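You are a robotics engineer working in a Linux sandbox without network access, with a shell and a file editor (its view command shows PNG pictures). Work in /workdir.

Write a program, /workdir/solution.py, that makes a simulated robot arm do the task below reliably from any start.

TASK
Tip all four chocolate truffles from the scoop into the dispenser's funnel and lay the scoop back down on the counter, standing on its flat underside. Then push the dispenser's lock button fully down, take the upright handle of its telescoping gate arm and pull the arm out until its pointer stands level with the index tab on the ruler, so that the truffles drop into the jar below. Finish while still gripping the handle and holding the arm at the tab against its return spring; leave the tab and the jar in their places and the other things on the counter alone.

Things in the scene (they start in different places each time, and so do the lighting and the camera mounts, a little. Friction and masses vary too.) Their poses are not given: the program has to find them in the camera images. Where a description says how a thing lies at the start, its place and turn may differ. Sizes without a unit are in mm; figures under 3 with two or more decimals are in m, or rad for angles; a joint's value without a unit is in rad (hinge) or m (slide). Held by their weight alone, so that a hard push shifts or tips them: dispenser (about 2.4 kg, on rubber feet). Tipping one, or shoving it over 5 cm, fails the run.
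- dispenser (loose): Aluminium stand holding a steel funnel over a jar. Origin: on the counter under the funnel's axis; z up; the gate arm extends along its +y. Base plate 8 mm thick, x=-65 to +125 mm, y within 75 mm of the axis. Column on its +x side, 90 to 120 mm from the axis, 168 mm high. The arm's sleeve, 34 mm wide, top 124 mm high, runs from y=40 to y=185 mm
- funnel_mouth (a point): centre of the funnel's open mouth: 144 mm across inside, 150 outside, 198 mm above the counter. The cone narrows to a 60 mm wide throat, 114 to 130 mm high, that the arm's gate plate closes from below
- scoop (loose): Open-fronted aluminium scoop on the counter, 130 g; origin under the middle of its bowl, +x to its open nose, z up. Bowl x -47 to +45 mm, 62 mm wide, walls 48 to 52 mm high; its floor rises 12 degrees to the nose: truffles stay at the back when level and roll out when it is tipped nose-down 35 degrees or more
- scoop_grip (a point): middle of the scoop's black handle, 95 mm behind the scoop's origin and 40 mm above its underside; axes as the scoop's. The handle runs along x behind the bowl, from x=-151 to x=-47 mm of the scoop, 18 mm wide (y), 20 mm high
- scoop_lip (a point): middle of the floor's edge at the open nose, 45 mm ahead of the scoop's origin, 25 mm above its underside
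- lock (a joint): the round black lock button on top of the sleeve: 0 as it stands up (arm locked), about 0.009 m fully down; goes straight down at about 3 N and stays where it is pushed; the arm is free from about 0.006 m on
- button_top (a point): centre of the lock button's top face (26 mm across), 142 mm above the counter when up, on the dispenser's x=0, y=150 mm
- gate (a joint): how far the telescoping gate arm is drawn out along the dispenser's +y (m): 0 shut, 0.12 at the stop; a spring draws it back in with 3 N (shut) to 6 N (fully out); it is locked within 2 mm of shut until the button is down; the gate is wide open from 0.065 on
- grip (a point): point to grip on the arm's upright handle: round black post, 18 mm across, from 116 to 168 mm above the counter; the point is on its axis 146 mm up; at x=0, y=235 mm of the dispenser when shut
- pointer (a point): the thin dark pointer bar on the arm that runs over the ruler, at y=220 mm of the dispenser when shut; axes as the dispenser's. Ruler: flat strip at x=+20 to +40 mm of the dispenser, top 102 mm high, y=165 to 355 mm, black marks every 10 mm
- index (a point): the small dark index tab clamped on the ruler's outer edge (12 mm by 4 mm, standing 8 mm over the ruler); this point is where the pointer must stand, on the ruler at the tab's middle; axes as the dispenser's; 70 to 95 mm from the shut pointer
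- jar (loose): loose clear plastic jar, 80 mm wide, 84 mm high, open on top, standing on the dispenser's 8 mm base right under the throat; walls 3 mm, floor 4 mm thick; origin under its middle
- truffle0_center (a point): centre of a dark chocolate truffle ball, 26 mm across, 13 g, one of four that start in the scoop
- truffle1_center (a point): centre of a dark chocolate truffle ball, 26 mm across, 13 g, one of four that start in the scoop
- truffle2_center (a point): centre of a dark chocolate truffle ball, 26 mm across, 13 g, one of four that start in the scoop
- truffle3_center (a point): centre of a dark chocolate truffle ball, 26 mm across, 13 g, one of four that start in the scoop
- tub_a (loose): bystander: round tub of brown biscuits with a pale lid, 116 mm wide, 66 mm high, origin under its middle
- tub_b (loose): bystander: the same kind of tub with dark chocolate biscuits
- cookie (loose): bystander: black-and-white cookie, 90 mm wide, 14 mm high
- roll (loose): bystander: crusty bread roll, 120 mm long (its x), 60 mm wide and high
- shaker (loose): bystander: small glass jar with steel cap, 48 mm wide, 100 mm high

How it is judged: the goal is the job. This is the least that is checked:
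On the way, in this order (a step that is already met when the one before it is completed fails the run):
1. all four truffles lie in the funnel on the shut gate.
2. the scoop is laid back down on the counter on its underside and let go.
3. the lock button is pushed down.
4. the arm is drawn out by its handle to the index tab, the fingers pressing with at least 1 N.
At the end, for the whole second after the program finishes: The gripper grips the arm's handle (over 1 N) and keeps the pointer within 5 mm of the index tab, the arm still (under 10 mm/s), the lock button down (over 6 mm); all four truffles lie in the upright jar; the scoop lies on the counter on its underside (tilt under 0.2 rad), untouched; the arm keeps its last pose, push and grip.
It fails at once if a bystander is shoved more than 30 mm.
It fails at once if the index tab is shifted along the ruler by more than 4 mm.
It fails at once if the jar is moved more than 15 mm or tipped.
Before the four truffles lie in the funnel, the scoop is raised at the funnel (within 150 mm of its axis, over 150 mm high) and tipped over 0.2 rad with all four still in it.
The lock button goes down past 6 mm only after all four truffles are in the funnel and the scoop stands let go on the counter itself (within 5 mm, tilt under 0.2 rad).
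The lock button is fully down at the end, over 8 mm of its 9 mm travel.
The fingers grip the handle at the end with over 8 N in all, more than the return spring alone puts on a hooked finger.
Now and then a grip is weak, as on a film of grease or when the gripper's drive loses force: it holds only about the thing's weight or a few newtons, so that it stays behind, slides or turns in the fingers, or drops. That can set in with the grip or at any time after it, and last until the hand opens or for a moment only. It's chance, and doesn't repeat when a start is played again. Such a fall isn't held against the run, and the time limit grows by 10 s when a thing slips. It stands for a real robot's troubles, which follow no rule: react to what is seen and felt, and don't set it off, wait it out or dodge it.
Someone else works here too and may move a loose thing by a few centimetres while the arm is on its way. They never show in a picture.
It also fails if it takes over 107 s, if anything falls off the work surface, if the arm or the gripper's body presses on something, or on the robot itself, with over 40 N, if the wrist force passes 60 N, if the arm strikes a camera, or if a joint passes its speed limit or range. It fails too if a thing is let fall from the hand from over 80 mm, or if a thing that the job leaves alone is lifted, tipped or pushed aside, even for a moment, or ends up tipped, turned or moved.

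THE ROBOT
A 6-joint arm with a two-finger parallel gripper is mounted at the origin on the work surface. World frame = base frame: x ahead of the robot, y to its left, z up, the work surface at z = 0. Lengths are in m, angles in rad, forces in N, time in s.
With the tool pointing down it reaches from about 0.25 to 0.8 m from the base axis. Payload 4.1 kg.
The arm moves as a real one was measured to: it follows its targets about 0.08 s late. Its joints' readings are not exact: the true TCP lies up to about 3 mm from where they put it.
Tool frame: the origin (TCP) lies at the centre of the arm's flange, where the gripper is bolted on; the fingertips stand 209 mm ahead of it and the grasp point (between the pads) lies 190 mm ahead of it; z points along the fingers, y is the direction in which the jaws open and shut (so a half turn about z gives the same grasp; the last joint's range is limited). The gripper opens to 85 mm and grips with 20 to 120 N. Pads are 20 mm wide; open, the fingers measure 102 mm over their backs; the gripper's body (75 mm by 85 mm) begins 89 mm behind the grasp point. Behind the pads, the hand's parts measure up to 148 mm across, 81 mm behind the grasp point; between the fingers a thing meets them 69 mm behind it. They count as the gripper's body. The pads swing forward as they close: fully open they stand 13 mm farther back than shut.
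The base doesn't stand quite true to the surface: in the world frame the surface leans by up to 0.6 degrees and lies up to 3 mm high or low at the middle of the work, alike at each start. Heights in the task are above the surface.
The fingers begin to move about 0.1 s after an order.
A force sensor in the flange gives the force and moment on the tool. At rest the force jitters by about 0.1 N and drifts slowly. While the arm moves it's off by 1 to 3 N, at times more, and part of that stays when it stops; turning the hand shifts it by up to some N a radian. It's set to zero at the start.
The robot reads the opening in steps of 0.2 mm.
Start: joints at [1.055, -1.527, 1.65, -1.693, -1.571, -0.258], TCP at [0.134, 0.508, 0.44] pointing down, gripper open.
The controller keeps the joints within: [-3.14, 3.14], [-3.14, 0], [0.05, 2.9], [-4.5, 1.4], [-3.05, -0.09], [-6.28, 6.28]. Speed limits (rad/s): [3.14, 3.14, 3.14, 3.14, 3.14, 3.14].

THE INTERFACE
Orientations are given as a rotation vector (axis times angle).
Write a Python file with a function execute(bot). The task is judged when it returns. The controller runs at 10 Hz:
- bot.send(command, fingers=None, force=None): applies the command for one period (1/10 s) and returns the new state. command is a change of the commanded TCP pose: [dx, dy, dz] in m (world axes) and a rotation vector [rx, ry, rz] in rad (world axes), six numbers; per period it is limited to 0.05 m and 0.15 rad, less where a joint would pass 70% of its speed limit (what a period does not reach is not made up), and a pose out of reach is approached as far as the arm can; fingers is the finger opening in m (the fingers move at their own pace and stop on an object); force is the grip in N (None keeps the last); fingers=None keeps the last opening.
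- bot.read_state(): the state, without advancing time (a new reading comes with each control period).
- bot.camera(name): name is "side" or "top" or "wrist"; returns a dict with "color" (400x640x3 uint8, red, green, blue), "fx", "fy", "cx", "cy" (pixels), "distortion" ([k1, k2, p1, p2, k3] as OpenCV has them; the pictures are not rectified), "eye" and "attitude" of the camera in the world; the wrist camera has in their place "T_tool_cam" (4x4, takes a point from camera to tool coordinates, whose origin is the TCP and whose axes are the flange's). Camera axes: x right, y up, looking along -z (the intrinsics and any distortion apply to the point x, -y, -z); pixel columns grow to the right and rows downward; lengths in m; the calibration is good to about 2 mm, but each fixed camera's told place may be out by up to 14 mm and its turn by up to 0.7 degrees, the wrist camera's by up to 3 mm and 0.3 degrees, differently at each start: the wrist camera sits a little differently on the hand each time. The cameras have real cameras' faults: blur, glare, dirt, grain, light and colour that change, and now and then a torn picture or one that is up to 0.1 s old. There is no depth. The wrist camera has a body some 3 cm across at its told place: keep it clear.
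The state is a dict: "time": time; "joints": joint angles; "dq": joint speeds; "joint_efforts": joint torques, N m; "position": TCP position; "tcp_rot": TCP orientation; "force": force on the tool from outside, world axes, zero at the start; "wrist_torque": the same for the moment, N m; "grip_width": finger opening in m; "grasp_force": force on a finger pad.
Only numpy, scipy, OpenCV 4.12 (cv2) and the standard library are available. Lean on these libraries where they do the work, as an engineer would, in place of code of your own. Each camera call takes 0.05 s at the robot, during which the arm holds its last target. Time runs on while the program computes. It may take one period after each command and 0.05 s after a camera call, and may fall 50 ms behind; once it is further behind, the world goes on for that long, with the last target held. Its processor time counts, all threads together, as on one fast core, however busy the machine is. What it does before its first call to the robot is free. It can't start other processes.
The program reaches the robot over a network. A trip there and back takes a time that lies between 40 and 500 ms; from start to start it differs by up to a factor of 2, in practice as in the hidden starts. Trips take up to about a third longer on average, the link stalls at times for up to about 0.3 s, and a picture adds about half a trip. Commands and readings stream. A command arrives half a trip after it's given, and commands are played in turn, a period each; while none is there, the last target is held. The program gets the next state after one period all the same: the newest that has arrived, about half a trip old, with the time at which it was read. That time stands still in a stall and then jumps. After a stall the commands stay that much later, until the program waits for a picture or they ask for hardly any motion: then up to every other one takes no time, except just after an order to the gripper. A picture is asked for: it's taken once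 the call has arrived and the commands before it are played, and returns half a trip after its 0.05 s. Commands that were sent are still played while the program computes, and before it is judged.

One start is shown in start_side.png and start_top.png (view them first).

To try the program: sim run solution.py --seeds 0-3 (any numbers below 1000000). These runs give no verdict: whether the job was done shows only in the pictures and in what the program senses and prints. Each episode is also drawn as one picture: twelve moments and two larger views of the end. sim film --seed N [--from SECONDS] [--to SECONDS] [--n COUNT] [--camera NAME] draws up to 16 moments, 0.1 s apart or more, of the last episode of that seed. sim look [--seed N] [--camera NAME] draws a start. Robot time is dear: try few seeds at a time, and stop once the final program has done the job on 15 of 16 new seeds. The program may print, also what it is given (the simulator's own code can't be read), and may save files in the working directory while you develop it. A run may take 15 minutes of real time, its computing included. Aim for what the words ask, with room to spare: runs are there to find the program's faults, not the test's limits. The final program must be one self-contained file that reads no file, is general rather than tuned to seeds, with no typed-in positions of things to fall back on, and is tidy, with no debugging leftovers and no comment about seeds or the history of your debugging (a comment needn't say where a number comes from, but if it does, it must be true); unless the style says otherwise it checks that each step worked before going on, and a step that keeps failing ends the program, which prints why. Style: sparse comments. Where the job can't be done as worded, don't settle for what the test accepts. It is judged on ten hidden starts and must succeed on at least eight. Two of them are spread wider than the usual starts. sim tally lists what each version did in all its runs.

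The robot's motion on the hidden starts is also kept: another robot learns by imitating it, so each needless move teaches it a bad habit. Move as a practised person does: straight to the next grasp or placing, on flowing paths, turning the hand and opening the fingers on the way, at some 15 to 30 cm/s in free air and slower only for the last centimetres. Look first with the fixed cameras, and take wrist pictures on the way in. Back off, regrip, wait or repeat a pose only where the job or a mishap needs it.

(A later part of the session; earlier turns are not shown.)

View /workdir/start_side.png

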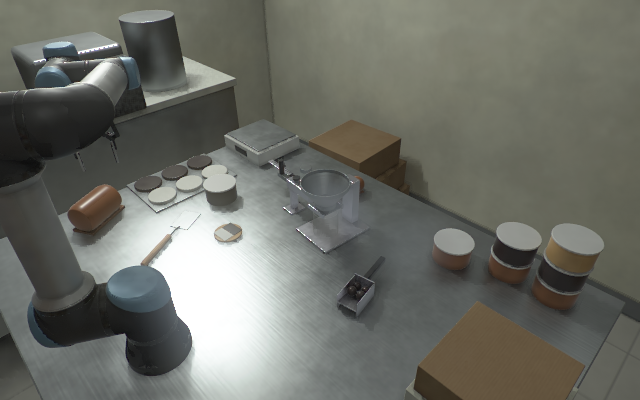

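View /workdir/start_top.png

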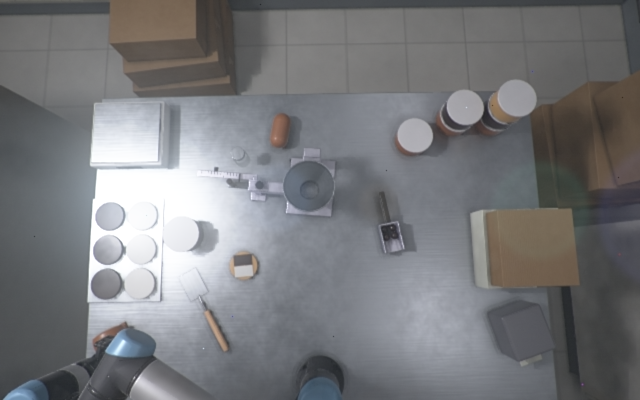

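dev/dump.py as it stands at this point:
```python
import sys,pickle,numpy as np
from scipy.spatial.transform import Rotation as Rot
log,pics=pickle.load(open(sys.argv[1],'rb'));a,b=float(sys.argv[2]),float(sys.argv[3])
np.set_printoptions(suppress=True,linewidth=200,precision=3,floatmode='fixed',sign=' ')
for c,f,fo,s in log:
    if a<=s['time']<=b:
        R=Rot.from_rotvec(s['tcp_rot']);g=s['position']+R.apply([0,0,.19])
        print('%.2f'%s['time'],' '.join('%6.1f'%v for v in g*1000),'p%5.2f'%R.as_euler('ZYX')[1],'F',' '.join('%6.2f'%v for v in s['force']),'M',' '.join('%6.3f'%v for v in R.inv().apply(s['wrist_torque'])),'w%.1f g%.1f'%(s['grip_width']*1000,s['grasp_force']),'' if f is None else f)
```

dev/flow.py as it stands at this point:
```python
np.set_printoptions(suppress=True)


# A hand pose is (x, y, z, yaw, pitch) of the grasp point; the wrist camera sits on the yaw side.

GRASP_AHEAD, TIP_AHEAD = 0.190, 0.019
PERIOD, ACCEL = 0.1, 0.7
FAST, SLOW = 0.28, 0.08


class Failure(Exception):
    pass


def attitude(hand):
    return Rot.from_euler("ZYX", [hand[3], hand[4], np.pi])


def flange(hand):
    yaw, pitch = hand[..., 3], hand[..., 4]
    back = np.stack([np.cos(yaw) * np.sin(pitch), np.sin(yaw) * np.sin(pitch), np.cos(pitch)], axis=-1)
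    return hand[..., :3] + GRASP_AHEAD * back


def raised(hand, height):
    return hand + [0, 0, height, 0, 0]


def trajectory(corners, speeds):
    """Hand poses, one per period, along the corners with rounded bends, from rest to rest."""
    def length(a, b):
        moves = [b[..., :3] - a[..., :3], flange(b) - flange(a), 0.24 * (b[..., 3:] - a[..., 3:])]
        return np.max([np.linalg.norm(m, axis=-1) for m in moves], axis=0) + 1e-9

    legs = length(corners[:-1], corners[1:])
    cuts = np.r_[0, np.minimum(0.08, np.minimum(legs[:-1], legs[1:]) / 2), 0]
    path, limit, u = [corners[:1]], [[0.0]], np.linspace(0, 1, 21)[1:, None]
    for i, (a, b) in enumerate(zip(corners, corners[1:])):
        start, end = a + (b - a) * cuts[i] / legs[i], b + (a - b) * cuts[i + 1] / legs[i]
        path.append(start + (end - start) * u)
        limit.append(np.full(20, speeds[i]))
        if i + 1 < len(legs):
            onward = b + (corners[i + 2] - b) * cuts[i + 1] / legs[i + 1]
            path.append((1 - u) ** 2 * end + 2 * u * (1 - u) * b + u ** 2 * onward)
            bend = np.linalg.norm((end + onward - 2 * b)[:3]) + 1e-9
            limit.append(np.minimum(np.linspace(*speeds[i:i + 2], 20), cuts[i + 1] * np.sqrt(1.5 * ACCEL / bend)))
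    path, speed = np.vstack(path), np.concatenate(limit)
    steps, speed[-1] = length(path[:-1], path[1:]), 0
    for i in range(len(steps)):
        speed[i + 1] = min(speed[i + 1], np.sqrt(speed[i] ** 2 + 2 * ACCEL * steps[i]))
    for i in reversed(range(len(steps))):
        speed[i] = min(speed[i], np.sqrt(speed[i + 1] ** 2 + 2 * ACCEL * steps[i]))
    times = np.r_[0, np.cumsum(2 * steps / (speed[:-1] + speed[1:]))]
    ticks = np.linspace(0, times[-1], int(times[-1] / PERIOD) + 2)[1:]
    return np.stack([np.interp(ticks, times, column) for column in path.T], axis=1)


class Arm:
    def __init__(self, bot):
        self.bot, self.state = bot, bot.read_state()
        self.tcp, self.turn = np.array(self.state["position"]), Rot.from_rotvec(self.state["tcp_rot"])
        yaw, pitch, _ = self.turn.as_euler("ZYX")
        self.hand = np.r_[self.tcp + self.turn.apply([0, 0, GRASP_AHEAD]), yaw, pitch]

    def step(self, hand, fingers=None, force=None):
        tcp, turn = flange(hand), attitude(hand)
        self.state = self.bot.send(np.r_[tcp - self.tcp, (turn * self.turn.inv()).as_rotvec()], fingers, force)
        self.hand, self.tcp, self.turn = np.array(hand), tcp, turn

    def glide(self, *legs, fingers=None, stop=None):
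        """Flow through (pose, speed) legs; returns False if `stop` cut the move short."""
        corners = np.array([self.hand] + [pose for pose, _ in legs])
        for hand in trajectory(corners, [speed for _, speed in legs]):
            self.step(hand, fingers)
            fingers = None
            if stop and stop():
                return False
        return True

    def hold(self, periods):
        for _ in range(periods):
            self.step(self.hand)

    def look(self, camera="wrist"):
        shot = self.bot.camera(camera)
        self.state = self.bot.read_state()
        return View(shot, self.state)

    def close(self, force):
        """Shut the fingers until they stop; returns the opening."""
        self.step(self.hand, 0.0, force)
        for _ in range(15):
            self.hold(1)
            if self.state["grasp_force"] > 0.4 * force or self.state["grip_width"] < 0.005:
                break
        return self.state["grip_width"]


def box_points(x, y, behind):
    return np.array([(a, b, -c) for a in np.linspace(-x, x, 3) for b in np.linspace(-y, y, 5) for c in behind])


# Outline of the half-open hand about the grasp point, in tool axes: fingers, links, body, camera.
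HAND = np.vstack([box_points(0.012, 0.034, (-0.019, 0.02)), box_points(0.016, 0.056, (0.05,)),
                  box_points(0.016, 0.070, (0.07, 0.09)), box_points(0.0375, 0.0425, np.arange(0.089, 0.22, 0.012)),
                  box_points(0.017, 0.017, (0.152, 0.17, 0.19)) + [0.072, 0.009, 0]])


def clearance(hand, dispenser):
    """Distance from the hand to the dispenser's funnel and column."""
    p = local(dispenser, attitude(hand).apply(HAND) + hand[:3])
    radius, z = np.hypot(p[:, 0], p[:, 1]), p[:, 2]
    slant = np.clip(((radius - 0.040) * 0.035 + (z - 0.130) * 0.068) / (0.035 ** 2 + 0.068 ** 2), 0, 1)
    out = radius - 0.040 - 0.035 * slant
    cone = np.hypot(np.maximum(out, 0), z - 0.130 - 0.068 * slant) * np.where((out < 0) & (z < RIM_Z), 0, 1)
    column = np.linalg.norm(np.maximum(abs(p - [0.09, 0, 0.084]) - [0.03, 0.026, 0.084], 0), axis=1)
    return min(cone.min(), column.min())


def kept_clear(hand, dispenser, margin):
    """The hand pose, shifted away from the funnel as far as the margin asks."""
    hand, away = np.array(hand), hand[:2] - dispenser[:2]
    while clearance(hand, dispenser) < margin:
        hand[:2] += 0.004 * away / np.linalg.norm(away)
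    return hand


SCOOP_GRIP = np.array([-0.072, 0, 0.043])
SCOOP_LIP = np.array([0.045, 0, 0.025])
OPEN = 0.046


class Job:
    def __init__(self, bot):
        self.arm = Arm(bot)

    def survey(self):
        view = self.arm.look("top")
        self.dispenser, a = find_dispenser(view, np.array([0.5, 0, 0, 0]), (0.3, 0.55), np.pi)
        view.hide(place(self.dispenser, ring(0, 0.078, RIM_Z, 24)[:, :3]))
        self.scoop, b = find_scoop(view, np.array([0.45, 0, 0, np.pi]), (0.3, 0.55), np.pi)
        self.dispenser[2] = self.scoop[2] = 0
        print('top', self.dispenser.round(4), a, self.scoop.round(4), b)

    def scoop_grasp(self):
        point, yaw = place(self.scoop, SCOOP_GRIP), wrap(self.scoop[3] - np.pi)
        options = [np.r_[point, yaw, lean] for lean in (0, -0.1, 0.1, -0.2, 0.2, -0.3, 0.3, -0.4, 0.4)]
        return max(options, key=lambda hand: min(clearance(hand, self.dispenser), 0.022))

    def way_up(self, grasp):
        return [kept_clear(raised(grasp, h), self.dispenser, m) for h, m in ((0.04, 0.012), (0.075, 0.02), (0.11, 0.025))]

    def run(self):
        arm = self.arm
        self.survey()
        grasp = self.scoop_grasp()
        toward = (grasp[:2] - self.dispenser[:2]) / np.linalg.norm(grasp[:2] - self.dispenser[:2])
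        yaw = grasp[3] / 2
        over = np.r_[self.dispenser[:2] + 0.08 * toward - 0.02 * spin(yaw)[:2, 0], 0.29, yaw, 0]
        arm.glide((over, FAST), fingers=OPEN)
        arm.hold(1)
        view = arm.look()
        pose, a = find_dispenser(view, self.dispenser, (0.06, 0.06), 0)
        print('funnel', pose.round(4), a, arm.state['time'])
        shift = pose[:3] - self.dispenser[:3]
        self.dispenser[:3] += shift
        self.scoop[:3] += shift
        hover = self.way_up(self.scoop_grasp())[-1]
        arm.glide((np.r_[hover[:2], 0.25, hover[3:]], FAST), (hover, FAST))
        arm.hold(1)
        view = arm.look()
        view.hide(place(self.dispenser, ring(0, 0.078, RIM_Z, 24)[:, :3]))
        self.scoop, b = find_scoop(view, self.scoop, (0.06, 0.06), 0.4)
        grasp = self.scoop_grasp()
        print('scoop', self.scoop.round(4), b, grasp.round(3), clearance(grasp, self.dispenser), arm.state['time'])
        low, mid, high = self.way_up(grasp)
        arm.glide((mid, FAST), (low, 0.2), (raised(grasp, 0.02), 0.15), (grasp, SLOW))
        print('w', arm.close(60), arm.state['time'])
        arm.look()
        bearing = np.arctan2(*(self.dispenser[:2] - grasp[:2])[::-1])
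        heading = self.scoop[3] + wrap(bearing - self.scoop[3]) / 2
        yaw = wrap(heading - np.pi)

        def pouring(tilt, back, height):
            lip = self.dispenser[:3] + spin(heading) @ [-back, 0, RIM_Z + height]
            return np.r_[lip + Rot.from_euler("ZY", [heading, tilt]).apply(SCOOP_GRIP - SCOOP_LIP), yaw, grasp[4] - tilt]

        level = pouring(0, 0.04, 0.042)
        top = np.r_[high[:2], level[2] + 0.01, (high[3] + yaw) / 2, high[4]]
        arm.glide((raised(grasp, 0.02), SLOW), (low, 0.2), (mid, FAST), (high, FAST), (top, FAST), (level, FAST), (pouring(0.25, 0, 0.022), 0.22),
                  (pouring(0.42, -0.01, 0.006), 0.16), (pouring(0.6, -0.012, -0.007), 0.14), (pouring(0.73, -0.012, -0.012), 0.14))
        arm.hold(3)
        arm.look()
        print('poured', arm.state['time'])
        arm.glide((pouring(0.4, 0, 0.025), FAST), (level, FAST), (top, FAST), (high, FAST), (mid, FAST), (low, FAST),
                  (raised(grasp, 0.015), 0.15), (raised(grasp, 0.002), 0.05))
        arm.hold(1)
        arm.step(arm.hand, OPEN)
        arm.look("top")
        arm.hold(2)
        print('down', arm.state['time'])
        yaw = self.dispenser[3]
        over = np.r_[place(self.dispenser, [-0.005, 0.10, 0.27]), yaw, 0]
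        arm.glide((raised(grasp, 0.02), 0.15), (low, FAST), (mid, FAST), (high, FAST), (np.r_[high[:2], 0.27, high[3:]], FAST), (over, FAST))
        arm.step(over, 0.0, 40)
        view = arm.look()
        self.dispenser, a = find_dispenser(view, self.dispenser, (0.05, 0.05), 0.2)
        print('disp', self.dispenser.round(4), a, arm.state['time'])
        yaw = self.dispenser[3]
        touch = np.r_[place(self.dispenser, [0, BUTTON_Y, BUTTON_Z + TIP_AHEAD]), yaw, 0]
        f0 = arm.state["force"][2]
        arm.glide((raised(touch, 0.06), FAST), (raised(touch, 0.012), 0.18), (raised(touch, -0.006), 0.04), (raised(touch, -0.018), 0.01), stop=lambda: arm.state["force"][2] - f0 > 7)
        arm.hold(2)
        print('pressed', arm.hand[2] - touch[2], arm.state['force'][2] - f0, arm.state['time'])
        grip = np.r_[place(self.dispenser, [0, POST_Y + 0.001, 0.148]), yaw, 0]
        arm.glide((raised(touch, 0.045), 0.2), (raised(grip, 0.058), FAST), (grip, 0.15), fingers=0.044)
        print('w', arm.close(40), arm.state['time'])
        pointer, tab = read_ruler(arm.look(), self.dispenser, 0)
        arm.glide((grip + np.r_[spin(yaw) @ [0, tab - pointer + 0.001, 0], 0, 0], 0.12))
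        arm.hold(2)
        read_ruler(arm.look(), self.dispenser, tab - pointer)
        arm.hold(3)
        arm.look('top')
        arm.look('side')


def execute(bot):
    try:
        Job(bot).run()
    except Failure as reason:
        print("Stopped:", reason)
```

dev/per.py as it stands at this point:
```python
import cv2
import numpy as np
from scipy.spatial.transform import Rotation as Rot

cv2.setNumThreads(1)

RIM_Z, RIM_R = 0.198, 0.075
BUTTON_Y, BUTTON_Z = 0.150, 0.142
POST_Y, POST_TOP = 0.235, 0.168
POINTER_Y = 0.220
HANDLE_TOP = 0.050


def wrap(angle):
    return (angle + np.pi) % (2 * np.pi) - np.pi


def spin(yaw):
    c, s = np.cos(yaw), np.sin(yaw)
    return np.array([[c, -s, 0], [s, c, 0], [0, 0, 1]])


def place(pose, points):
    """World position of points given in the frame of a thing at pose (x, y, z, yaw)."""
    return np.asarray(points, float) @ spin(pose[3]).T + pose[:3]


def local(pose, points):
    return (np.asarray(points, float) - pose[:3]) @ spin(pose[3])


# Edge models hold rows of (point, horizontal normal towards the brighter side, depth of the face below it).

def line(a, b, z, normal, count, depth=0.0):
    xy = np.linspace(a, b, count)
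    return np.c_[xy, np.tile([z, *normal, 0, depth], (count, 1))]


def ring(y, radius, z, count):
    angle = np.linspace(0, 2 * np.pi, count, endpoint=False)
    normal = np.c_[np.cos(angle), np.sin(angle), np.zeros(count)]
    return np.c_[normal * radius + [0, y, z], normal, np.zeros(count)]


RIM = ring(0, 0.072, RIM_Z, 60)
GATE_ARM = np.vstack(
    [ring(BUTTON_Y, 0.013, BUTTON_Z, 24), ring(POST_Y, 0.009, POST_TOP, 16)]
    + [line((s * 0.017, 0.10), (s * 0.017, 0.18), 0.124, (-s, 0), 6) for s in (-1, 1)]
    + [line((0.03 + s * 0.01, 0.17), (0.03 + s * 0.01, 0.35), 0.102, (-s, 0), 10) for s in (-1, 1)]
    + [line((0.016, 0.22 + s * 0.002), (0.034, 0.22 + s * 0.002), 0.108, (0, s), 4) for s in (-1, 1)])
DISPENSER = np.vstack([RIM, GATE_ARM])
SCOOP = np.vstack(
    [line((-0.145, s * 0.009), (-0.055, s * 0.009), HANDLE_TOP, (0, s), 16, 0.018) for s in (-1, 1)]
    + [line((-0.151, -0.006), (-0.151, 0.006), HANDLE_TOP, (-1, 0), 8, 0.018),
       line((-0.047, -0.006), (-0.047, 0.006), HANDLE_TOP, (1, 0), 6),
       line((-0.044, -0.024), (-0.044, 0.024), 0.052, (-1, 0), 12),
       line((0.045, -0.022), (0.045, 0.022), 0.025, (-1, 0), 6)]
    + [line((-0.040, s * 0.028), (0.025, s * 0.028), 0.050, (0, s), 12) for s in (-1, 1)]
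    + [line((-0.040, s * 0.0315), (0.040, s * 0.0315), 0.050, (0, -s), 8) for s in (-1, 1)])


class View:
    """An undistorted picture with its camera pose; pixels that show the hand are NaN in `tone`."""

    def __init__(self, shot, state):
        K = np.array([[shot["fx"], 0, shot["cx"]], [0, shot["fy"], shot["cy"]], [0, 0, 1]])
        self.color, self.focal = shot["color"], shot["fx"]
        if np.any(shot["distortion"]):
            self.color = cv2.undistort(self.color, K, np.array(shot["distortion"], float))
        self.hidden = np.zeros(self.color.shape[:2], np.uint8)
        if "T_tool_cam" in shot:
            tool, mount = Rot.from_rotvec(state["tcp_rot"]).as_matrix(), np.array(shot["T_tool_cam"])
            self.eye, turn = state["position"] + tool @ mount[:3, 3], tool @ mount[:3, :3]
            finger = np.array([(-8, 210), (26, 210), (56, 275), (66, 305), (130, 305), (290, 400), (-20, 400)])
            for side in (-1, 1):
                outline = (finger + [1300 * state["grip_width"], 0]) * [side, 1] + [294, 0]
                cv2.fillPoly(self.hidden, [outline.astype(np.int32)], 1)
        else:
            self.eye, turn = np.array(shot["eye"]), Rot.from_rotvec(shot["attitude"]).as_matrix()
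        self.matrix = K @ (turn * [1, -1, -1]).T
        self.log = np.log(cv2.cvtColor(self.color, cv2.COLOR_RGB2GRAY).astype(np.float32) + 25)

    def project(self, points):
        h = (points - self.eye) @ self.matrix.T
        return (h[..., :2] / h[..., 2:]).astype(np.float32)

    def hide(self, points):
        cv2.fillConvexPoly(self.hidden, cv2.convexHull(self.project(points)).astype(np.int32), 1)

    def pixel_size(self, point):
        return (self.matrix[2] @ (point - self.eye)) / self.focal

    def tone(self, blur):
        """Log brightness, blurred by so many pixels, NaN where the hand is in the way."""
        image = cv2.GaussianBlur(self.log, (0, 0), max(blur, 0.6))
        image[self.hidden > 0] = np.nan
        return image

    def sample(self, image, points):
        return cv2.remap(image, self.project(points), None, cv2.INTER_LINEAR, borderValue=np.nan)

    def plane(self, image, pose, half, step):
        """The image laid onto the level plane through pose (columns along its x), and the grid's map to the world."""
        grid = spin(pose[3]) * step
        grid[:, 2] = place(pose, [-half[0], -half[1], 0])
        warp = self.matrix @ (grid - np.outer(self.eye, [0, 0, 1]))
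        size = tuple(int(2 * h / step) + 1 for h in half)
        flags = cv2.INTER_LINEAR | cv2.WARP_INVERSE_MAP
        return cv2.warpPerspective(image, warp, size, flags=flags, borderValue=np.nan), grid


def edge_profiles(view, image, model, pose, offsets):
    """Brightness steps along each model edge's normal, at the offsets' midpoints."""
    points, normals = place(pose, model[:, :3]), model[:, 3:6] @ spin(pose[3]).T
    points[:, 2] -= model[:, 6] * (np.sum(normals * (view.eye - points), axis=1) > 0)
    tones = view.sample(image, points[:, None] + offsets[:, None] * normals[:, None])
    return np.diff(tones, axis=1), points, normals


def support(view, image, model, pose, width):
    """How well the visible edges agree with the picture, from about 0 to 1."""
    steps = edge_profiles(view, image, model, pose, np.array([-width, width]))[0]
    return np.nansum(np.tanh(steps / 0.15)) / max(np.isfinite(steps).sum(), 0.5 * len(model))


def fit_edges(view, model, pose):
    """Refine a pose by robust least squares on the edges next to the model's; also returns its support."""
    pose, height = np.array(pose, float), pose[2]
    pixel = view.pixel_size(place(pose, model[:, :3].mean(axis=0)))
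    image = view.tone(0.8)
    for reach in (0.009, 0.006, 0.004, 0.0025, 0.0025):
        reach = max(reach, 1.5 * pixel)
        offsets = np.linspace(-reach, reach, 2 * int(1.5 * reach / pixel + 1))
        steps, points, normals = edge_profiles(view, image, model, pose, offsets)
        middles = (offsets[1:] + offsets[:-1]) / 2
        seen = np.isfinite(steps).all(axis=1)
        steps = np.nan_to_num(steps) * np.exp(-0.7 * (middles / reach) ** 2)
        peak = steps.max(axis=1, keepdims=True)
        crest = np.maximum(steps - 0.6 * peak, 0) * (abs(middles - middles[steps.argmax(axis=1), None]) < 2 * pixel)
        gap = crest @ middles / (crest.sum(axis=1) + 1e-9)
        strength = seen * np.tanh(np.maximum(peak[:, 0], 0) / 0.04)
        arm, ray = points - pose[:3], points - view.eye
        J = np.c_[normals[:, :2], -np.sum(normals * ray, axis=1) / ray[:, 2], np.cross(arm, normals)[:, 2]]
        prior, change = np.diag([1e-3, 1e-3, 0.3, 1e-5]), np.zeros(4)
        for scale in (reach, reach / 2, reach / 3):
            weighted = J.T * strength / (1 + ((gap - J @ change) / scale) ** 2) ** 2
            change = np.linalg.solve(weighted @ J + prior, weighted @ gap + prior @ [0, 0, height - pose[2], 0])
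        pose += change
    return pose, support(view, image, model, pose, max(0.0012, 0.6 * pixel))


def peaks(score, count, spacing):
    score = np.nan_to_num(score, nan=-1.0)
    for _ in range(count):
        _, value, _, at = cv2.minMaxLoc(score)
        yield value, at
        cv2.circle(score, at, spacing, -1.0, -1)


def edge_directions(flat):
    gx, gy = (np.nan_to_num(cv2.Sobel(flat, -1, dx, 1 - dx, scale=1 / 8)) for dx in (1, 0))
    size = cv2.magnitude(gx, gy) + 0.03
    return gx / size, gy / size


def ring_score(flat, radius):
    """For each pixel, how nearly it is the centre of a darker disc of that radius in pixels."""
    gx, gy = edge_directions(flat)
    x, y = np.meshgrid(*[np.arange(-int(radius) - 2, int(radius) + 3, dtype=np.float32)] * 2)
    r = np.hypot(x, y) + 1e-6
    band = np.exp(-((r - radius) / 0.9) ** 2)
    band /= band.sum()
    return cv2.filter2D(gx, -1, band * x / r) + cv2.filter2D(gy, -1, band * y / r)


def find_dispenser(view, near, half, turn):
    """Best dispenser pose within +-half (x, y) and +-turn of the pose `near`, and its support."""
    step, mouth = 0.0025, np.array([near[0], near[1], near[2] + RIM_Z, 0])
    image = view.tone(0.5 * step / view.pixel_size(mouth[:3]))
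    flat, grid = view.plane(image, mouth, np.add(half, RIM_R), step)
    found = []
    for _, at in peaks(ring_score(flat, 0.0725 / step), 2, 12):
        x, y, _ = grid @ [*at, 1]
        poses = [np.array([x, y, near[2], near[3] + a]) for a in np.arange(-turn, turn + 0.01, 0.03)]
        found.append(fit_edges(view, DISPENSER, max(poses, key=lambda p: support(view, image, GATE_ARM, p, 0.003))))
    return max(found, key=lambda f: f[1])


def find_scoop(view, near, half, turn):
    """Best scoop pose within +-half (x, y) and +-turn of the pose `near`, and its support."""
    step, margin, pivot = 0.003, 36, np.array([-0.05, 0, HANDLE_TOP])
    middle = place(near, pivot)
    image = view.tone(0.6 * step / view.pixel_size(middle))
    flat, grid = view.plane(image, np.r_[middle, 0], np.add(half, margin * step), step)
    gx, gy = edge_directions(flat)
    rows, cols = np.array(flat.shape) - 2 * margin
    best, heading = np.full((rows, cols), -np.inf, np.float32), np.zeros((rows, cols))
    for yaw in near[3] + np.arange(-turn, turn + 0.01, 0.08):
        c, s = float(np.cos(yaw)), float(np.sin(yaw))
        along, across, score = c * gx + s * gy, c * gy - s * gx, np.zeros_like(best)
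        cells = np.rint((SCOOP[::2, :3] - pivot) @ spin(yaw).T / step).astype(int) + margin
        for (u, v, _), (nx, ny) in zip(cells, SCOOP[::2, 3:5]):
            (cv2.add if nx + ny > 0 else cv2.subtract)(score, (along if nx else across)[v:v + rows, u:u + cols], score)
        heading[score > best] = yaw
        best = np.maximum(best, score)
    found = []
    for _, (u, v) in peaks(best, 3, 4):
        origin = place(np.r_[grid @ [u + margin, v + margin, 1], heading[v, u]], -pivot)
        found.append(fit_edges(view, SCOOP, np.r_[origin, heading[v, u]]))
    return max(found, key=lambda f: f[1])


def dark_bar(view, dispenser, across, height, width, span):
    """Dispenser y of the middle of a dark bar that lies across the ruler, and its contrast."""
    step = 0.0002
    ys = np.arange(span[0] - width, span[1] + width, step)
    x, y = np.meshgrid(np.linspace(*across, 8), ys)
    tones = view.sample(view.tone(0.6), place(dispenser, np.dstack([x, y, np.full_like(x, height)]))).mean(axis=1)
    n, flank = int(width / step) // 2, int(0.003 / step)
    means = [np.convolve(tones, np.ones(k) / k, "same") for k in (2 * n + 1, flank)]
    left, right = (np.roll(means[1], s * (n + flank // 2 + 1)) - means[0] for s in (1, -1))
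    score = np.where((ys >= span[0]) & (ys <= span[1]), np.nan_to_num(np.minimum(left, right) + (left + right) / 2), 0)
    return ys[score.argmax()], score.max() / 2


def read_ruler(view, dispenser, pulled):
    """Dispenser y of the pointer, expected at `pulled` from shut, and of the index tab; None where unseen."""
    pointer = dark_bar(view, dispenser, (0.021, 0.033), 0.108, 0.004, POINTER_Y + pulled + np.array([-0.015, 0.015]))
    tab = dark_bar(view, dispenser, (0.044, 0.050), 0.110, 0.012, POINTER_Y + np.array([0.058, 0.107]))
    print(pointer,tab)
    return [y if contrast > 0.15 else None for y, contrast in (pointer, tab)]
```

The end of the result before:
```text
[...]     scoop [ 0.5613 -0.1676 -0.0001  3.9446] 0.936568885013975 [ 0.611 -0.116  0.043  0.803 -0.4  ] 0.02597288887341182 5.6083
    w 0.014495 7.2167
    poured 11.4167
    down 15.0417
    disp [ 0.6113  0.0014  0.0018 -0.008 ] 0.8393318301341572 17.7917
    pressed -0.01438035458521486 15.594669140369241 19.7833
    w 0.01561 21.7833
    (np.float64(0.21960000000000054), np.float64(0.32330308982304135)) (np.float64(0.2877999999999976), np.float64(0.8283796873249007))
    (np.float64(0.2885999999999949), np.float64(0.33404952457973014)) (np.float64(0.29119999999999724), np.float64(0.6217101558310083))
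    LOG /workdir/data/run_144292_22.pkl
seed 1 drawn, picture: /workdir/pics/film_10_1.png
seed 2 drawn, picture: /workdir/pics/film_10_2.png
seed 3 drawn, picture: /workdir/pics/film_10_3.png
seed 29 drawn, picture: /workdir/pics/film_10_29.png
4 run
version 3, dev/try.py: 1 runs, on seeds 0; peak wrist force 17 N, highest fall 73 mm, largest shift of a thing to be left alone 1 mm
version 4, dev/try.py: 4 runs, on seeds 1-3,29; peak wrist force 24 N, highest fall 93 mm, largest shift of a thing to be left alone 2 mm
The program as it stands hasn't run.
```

```bash
cd /workdir; python3 - <<'E'
import pickle,cv2,numpy as np
rows=[]
for f in ['144288_411','144260_945','144275_39','144292_22']:
    log,pics=pickle.load(open(f'data/run_{f}.pkl','rb'))
    w=[cv2.resize(pics[k][1]['color'][...,::-1],(480,300),interpolation=cv2.INTER_AREA) for k in (1,2,3,4,6,7,8,10)]
    rows+=[np.hstack(w[:4]),np.hstack(w[4:])]
cv2.imwrite('dev/z.png',np.vstack(rows[:4]));cv2.imwrite('dev/z2.png',np.vstack(rows[4:]))
E
python3 dev/dump.py data/run_144275_39.pkl 17.7 23.3
```

View /workdir/dev/z.png

View /workdir/dev/z2.png

```text
17.71  443.9   -3.7  208.5 p 0.00 F   1.37  -1.13   0.47 M  0.093 -0.025  0.019 w0.0 g0.0 
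17.81  443.9   -2.4  192.1 p-0.00 F   0.34  -1.85  -0.04 M -0.016  0.009  0.016 w0.0 g0.0 
17.91  443.7   -2.2  177.3 p 0.00 F  -0.28  -2.50  -1.86 M -0.040  0.002  0.023 w0.0 g0.0 
18.00  443.6   -2.2  168.7 p 0.00 F   0.89  -2.61  -0.77 M -0.039  0.011  0.011 w0.0 g0.0 
18.11  443.7   -2.2  163.1 p 0.00 F   0.19  -3.20  -0.57 M -0.046  0.007  0.034 w0.0 g0.0 
18.22  443.8   -2.2  159.2 p-0.00 F   0.47  -2.48   3.35 M  0.285 -0.250  0.037 w0.0 g1.6 
18.32  443.8   -2.2  156.4 p-0.00 F   0.44  -1.64   3.40 M  0.255 -0.235  0.034 w0.0 g1.6 
18.40  443.8   -2.2  154.4 p-0.00 F  -0.22  -2.08   2.82 M  0.268 -0.246  0.027 w0.0 g1.6 
18.51  443.8   -2.2  152.4 p-0.00 F   0.29  -2.29   2.88 M  0.286 -0.254  0.031 w0.0 g1.6 
18.62  443.8   -2.2  151.0 p-0.00 F  -0.41  -0.59   5.10 M  0.585 -0.400  0.032 w0.0 g2.8 
18.71  443.9   -2.1  150.2 p-0.00 F  -2.86   1.02  10.35 M  1.092 -0.970  0.033 w-0.0 g5.5 
18.82  444.0   -2.0  149.4 p-0.00 F  -4.60   2.36  16.18 M  1.637 -1.521  0.043 w-0.0 g8.4 
18.92  444.1   -1.9  148.7 p-0.00 F  -6.28   3.57  21.41 M  2.075 -1.969  0.034 w0.0 g10.8 
19.01  444.2   -1.9  148.6 p-0.00 F  -6.66   3.62  21.79 M  2.120 -2.102  0.038 w0.0 g11.1 0.044
19.11  444.1   -1.9  148.7 p-0.00 F  -6.13   2.79  19.14 M  1.803 -1.921  0.037 w0.0 g9.9 
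19.21  443.9   -2.3  150.9 p-0.00 F   1.42  -4.55   0.70 M -0.605  0.060  0.008 w4.7 g1.1 
19.31  443.6   -2.2  158.8 p 0.00 F   0.81  -2.94  -2.38 M -0.034 -0.001  0.020 w19.6 g0.0 
19.42  443.8   -2.1  174.7 p 0.00 F   0.30  -3.76  -0.36 M -0.100 -0.012  0.013 w35.9 g0.0 
19.51  443.7   -0.2  188.4 p-0.00 F   1.32  -4.68  -1.03 M -0.212 -0.022  0.020 w43.9 g0.0 
19.62  442.7    8.4  200.9 p-0.00 F   0.80  -3.94   0.46 M -0.154 -0.016  0.031 w43.9 g0.0 
19.71  441.3   20.3  205.8 p-0.00 F   0.57  -3.56   0.03 M -0.108 -0.014  0.016 w43.9 g0.0 
19.82  439.2   37.6  207.0 p-0.00 F   1.62  -4.26   0.19 M -0.055 -0.002  0.022 w43.9 g0.0 
19.91  437.3   53.4  206.8 p-0.00 F  -0.53  -1.88   0.23 M  0.058 -0.013  0.023 w43.9 g0.0 
20.02  435.5   69.1  203.3 p-0.00 F  -0.22  -1.76   0.99 M  0.085 -0.000  0.022 w43.9 g0.0 
20.12  434.3   78.9  193.7 p-0.00 F  -0.03  -2.52  -0.59 M  0.131 -0.000  0.021 w43.9 g0.0 
20.21  433.9   82.5  181.3 p-0.00 F  -0.39  -2.00  -0.32 M  0.046 -0.019  0.020 w43.9 g0.0 
20.32  433.6   83.2  165.6 p 0.00 F  -0.34  -1.65  -1.53 M -0.030 -0.012  0.020 w43.9 g0.0 
20.42  433.5   83.2  154.5 p 0.00 F   0.33  -2.82  -2.38 M -0.030 -0.007  0.012 w43.9 g0.0 0.0
20.51  433.5   83.2  149.9 p 0.00 F   0.29  -2.58  -0.59 M -0.037  0.001  0.016 w43.9 g0.0 
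20.61  433.5   83.2  148.9 p 0.00 F   0.91  -2.47  -0.23 M -0.033  0.000  0.015 w39.2 g0.0 
20.72  433.6   83.2  148.9 p 0.00 F   0.46  -2.67  -0.32 M -0.040  0.006  0.027 w23.2 g0.0 
20.81  433.7   82.9  149.2 p-0.00 F  -1.14  -5.92   3.90 M -0.664 -0.640  0.017 w15.6 g40.4 
21.19  433.7   82.9  149.2 p-0.00 F  -0.95  -5.58   3.54 M -0.650 -0.565  0.021 w15.6 g40.4 
21.28  433.7   83.0  149.2 p-0.00 F  -1.08  -7.36   3.78 M -0.971 -0.584  0.018 w15.6 g40.4 
21.38  433.3   86.2  149.2 p-0.00 F  -1.73  -8.64   4.37 M -1.151 -0.831  0.018 w15.6 g40.5 
21.48  432.3   94.3  149.2 p-0.00 F  -2.81  -7.73   5.99 M -1.180 -1.308  0.017 w15.6 g40.6 
21.59  430.9  106.5  149.2 p-0.00 F  -5.33  -8.57   7.96 M -1.239 -1.672  0.020 w15.6 g40.8 
21.69  429.4  118.3  149.3 p-0.00 F  -3.80  -8.24   8.19 M -1.250 -1.493  0.019 w15.6 g40.8 
21.79  428.1  130.0  149.3 p-0.00 F  -3.44  -8.78   8.28 M -1.366 -1.448  0.025 w15.6 g40.9 
21.89  426.8  141.4  149.3 p-0.00 F  -2.24  -9.14   6.41 M -1.417 -1.078  0.019 w15.6 g40.8 
21.98  425.8  150.6  149.3 p-0.00 F  -2.75  -8.56   6.45 M -1.443 -1.094  0.011 w15.6 g40.9 
22.09  424.4  162.1  149.4 p-0.00 F  -2.26  -8.28   6.93 M -1.304 -0.998  0.034 w15.6 g40.9 
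22.18  423.9  166.8  149.4 p-0.00 F  -2.09  -8.65   8.46 M -1.285 -0.923  0.025 w15.6 g41.1 
22.56  423.8  167.9  149.4 p-0.00 F  -1.86  -8.57   8.43 M -1.332 -0.918  0.019 w15.6 g41.0 
22.67  423.8  167.9  149.4 p-0.00 F  -1.86  -8.43   8.52 M -1.323 -0.924  0.016 w15.6 g41.0 
22.77  423.8  167.9  149.4 p-0.00 F  -1.84  -8.53   8.33 M -1.325 -0.909  0.017 w15.6 g41.0
```

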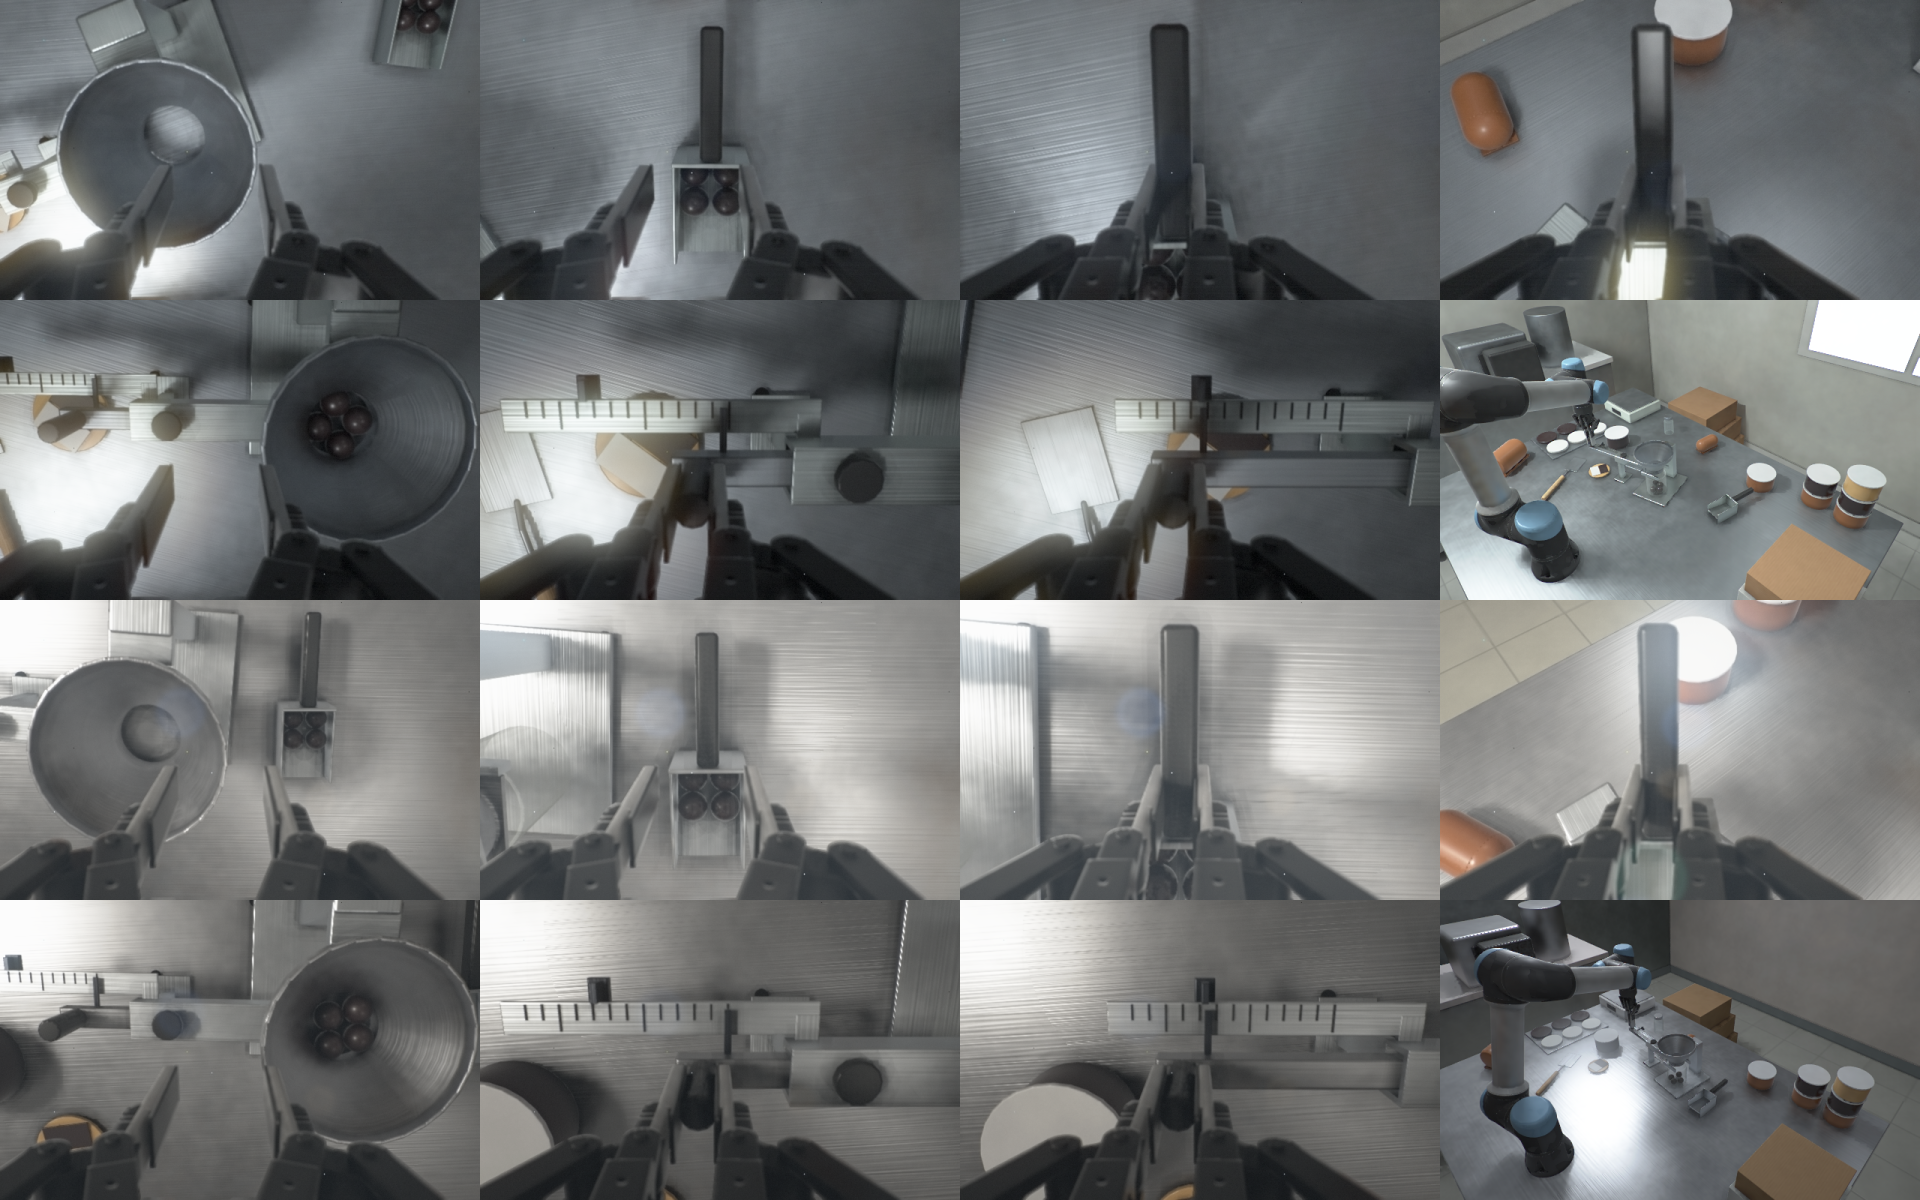

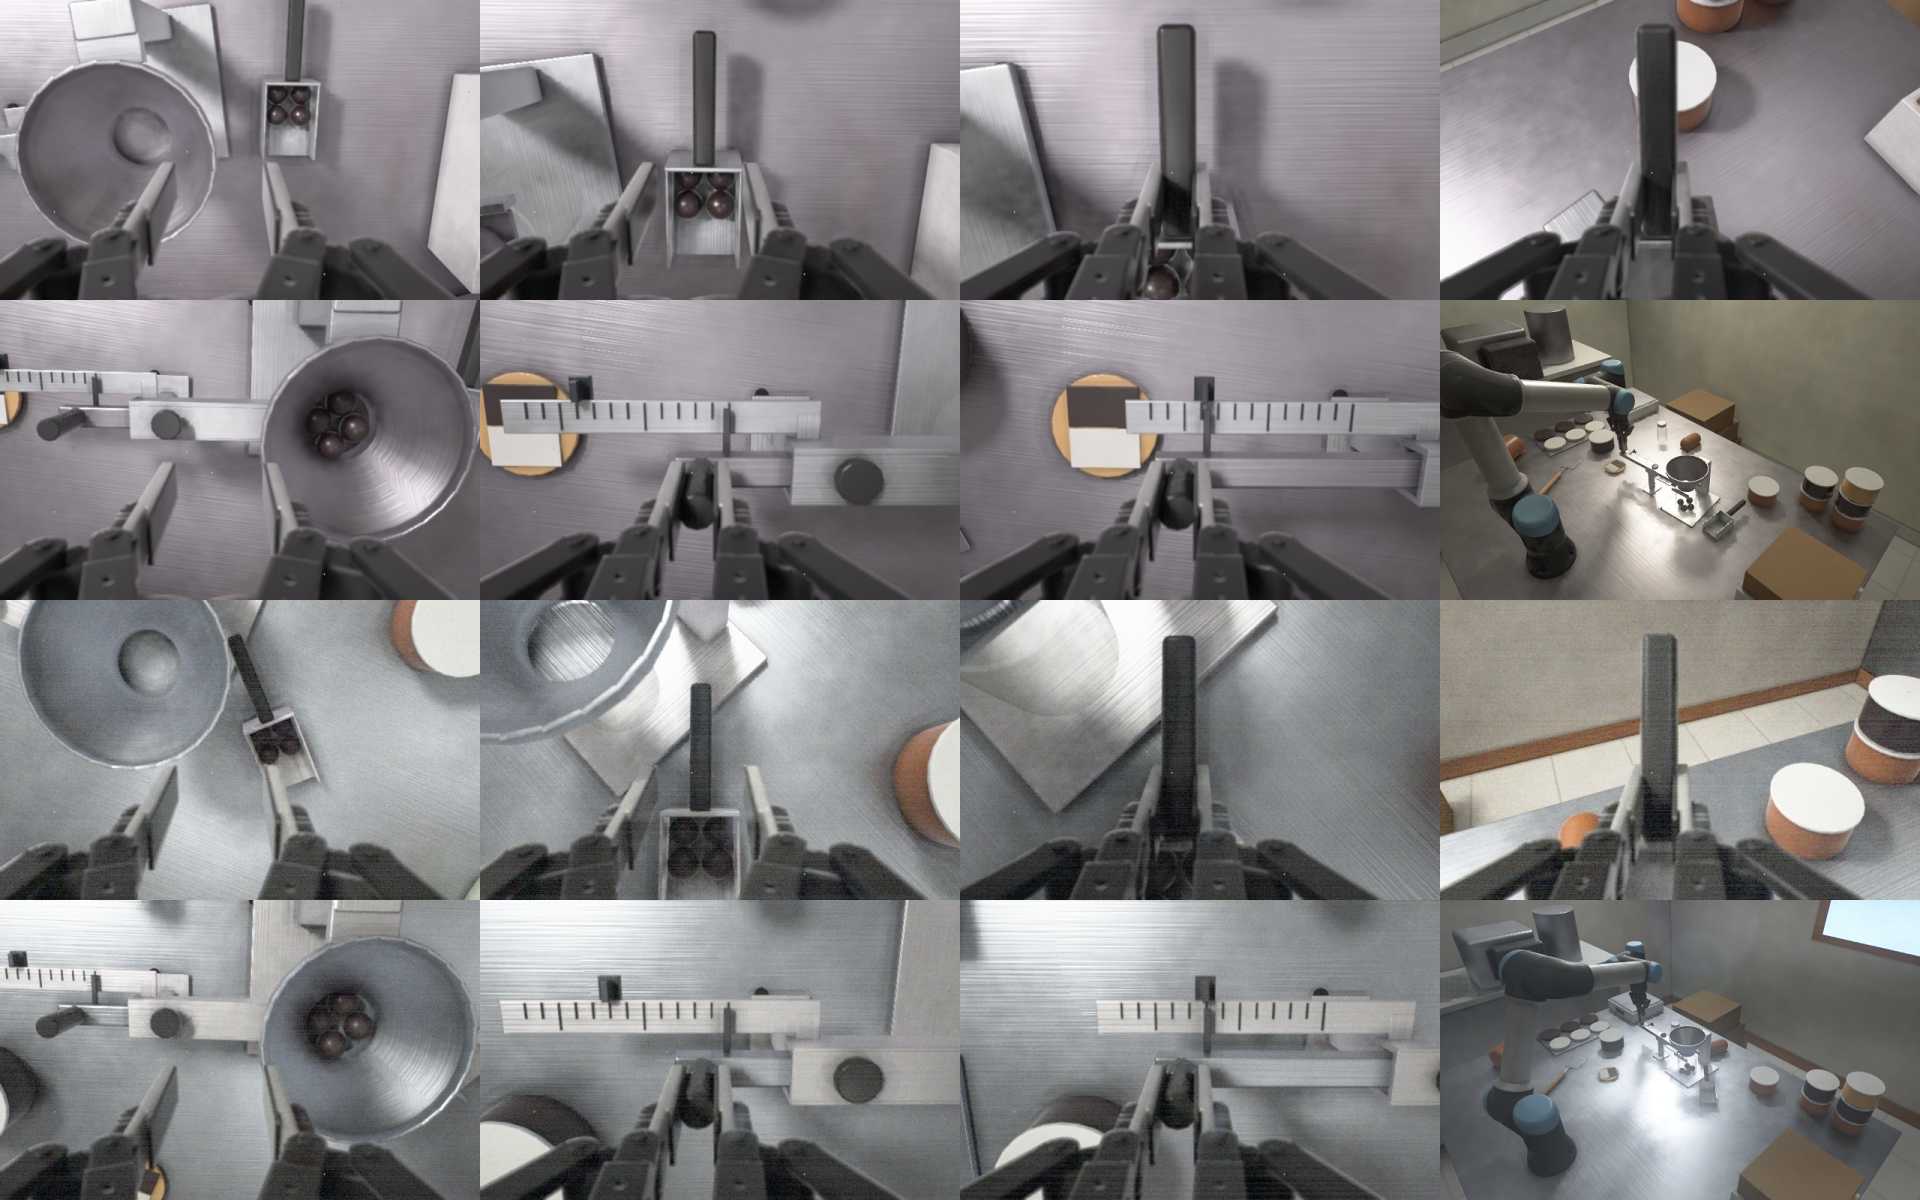

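```bash
cd /workdir; sed -i 's/(0.044, 0.050), 0.110, 0.012/(0.044, 0.050), 0.101, 0.012/' dev/per.py; python3 - <<'E'
s=open('dev/flow.py').read()
s=s.replace("        yaw = self.dispenser[3]\n        touch","        return\n        touch").replace("[-0.005, 0.10, 0.27]","[-0.005, 0.085, 0.28]")
open('dev/try.py','w').write(open('dev/per.py').read()+s+open('dev/wrap.py').read())
E
sim run dev/try.py --seeds 4-11 | grep -v drawn; sim tally | tail -3
```

```text
seed 4: ran (18.47 s, 0.13 s of it while the program computed)
  peaks (forces smoothed over 0.04 s; joint_speed as a share of its limit): {'wrist_N': 4.17, 'joint_speed': 0.41}
  printed:
    top [ 0.4875  0.0159  0.     -0.0741] 0.7331150599888393 [ 0.4772 -0.1642  0.      3.0935] 0.5900759330162635
    funnel [ 0.4966  0.0124 -0.0005 -0.0789] 0.6597407 3.675
    scoop [ 0.4915 -0.1685 -0.0017  3.0765] 0.7723916053771973 [ 0.563 -0.173  0.041 -0.065  0.   ] 0.06947320184426392 5.6167
    w 0.016502 7.1083
    poured 11.05
    down 14.375
    disp [ 0.4939  0.0135 -0.0012 -0.0814] 0.7285530026219472 17.0917
    LOG /workdir/data/run_144784_107.pkl
seed 5: ran (17.85 s, 0.12 s of it while the program computed)
  peaks (forces smoothed over 0.04 s; joint_speed as a share of its limit): {'wrist_N': 4.45, 'joint_speed': 0.42}
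  printed:
    top [0.4926 0.0118 0.     0.0076] 0.6861167907714844 [ 0.4828 -0.1547  0.      3.182 ] 0.5787555988018329
    funnel [ 0.496   0.0104  0.0001 -0.007 ] 0.7431334 3.6083
    scoop [ 0.4895 -0.1591 -0.0007  3.1867] 0.7923080630418731 [ 0.561 -0.156  0.042  0.045  0.   ] 0.05340516912030435 5.2917
    w 0.014495 6.7917
    poured 10.5417
    down 13.8333
    disp [ 0.4926  0.0103 -0.0004 -0.0047] 0.7949113360906052 16.475
    LOG /workdir/data/run_144766_454.pkl
seed 6: ran (19.05 s, 0.13 s of it while the program computed)
  peaks (forces smoothed over 0.04 s; joint_speed as a share of its limit): {'wrist_N': 4.28, 'joint_speed': 0.36}
  printed:
    top [ 0.5878 -0.1397  0.      0.0622] 0.7040893009730748 [ 0.4344 -0.3191  0.      2.8351] 0.5408604328448956
    funnel [ 0.5901 -0.1392  0.0026  0.0341] 0.54305995 4.25
    scoop [ 0.4368 -0.3153  0.0024  2.8098] 0.8338663806654003 [ 0.505 -0.339  0.045 -0.332  0.   ] 0.09337801446837471 5.9917
    w 0.014049 7.5
    poured 11.4
    down 14.8667
    disp [ 0.5879 -0.1375  0.002   0.0352] 0.7962182950572807 17.6833
    LOG /workdir/data/run_144792_134.pkl
seed 7: ran (19.96 s, 0.13 s of it while the program computed)
  peaks (forces smoothed over 0.04 s; joint_speed as a share of its limit): {'wrist_N': 6.42, 'joint_speed': 0.27}
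  printed:
    top [ 0.5955 -0.0049  0.     -0.0064] 0.7629689897809709 [ 0.4516 -0.3108  0.      2.7078] 0.5535425773033729
    funnel [ 0.5966 -0.0041  0.0014 -0.019 ] 0.73606277 3.725
    scoop [ 0.4519 -0.3079  0.001   2.6772] 0.932387215750558 [ 0.516 -0.34   0.044 -0.464  0.   ] 0.2091546017449893 5.8417
    w 0.014272 7.35
    poured 11.6917
    down 15.4833
    disp [ 0.5941 -0.0031  0.0013 -0.0213] 0.8697684151785714 18.6
    LOG /workdir/data/run_144798_107.pkl
seed 8: ran (18.17 s, 0.12 s of it while the program computed)
  peaks (forces smoothed over 0.04 s; joint_speed as a share of its limit): {'wrist_N': 4.05, 'joint_speed': 0.41}
  printed:
    top [ 0.4506 -0.0599  0.      0.2072] 0.6378217424665179 [ 0.4931 -0.2368  0.      2.8485] 0.5939875382643479
    funnel [ 0.4496 -0.0527  0.001   0.1899] 0.6465369 3.8167
    scoop [ 0.4924 -0.2319  0.0007  2.8622] 0.9559519697980183 [ 0.562 -0.252  0.044 -0.279  0.   ] 0.09710774567381941 5.55
    w 0.014272 7.05
    poured 10.7167
    down 14.0083
    disp [ 0.4455 -0.053   0.0012  0.1951] 0.7805881823523569 16.8083
    LOG /workdir/data/run_145013_357.pkl
seed 9: ran (18.32 s, 0.12 s of it while the program computed)
  peaks (forces smoothed over 0.04 s; joint_speed as a share of its limit): {'wrist_N': 4.0, 'joint_speed': 0.43}
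  printed:
    top [ 0.5388 -0.0114  0.      0.2069] 0.5933843340192523 [ 0.5491 -0.2355  0.      3.1147] 0.5175146689781775
    funnel [ 0.5255 -0.019   0.0015  0.1921] 0.75107867 3.6417
    scoop [ 0.5386 -0.2432  0.0005  3.1039] 0.8642549514770508 [ 0.611 -0.246  0.044 -0.038  0.   ] 0.1146340157397124 5.4583
    w 0.014495 6.9667
    poured 10.8167
    down 14.1333
    disp [ 0.5229 -0.0193  0.0013  0.1941] 0.776400420625331 16.9583
    LOG /workdir/data/run_145029_51.pkl
seed 10: ran (18.44 s, 0.12 s of it while the program computed)
  peaks (forces smoothed over 0.04 s; joint_speed as a share of its limit): {'wrist_N': 4.88, 'joint_speed': 0.48}
  printed:
    top [ 0.5866 -0.0186  0.     -0.0412] 0.7276319231305803 [ 0.587  -0.1836  0.      3.5217] 0.5414923887986404
    funnel [ 0.5857 -0.0181  0.     -0.0543] 0.7345349 3.95
    scoop [ 0.589  -0.1835 -0.0014  3.4968] 0.9680021158854166 [ 0.656 -0.158  0.042  0.355  0.   ] 0.04028600045514246 5.5333
    w 0.014495 7.1333
    poured 11.05
    down 14.5
    disp [ 0.5834 -0.0176 -0.0012 -0.0552] 0.8200532298977092 17.0583
    LOG /workdir/data/run_145050_54.pkl
seed 11: ran (20.24 s, 0.12 s of it while the program computed)
  peaks (forces smoothed over 0.04 s; joint_speed as a share of its limit): {'wrist_N': 7.75, 'joint_speed': 0.37}
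  printed:
    top [ 0.7153 -0.3075  0.      1.488 ] 0.15279505593436105 [ 0.4297 -0.2992  0.      2.8758] 0.32265809866098255
    funnel [ 0.6136 -0.2124  0.0004  1.488 ] 0.06385879 4.5083
    scoop [ 0.375  -0.2475 -0.      2.8799] 0.2109407901763916 [ 0.445 -0.266  0.043 -0.262  0.   ] 0.031621341789761157 6.525
    w 0.003791 8.225
    poured 12.2583
    down 15.8667
    disp [ 0.5323 -0.1484 -0.0006  1.4841] 0.49113705792004547 18.8917
    LOG /workdir/data/run_145064_253.pkl
8 run
version 4, dev/try.py: 4 runs, on seeds 1-3,29; peak wrist force 24 N, highest fall 93 mm, largest shift of a thing to be left alone 2 mm
version 5, dev/try.py: 8 runs, on seeds 4-11; peak wrist force 8 N, highest fall 253 mm, largest shift of a thing to be left alone 0 mm
The program as it stands hasn't run.
```

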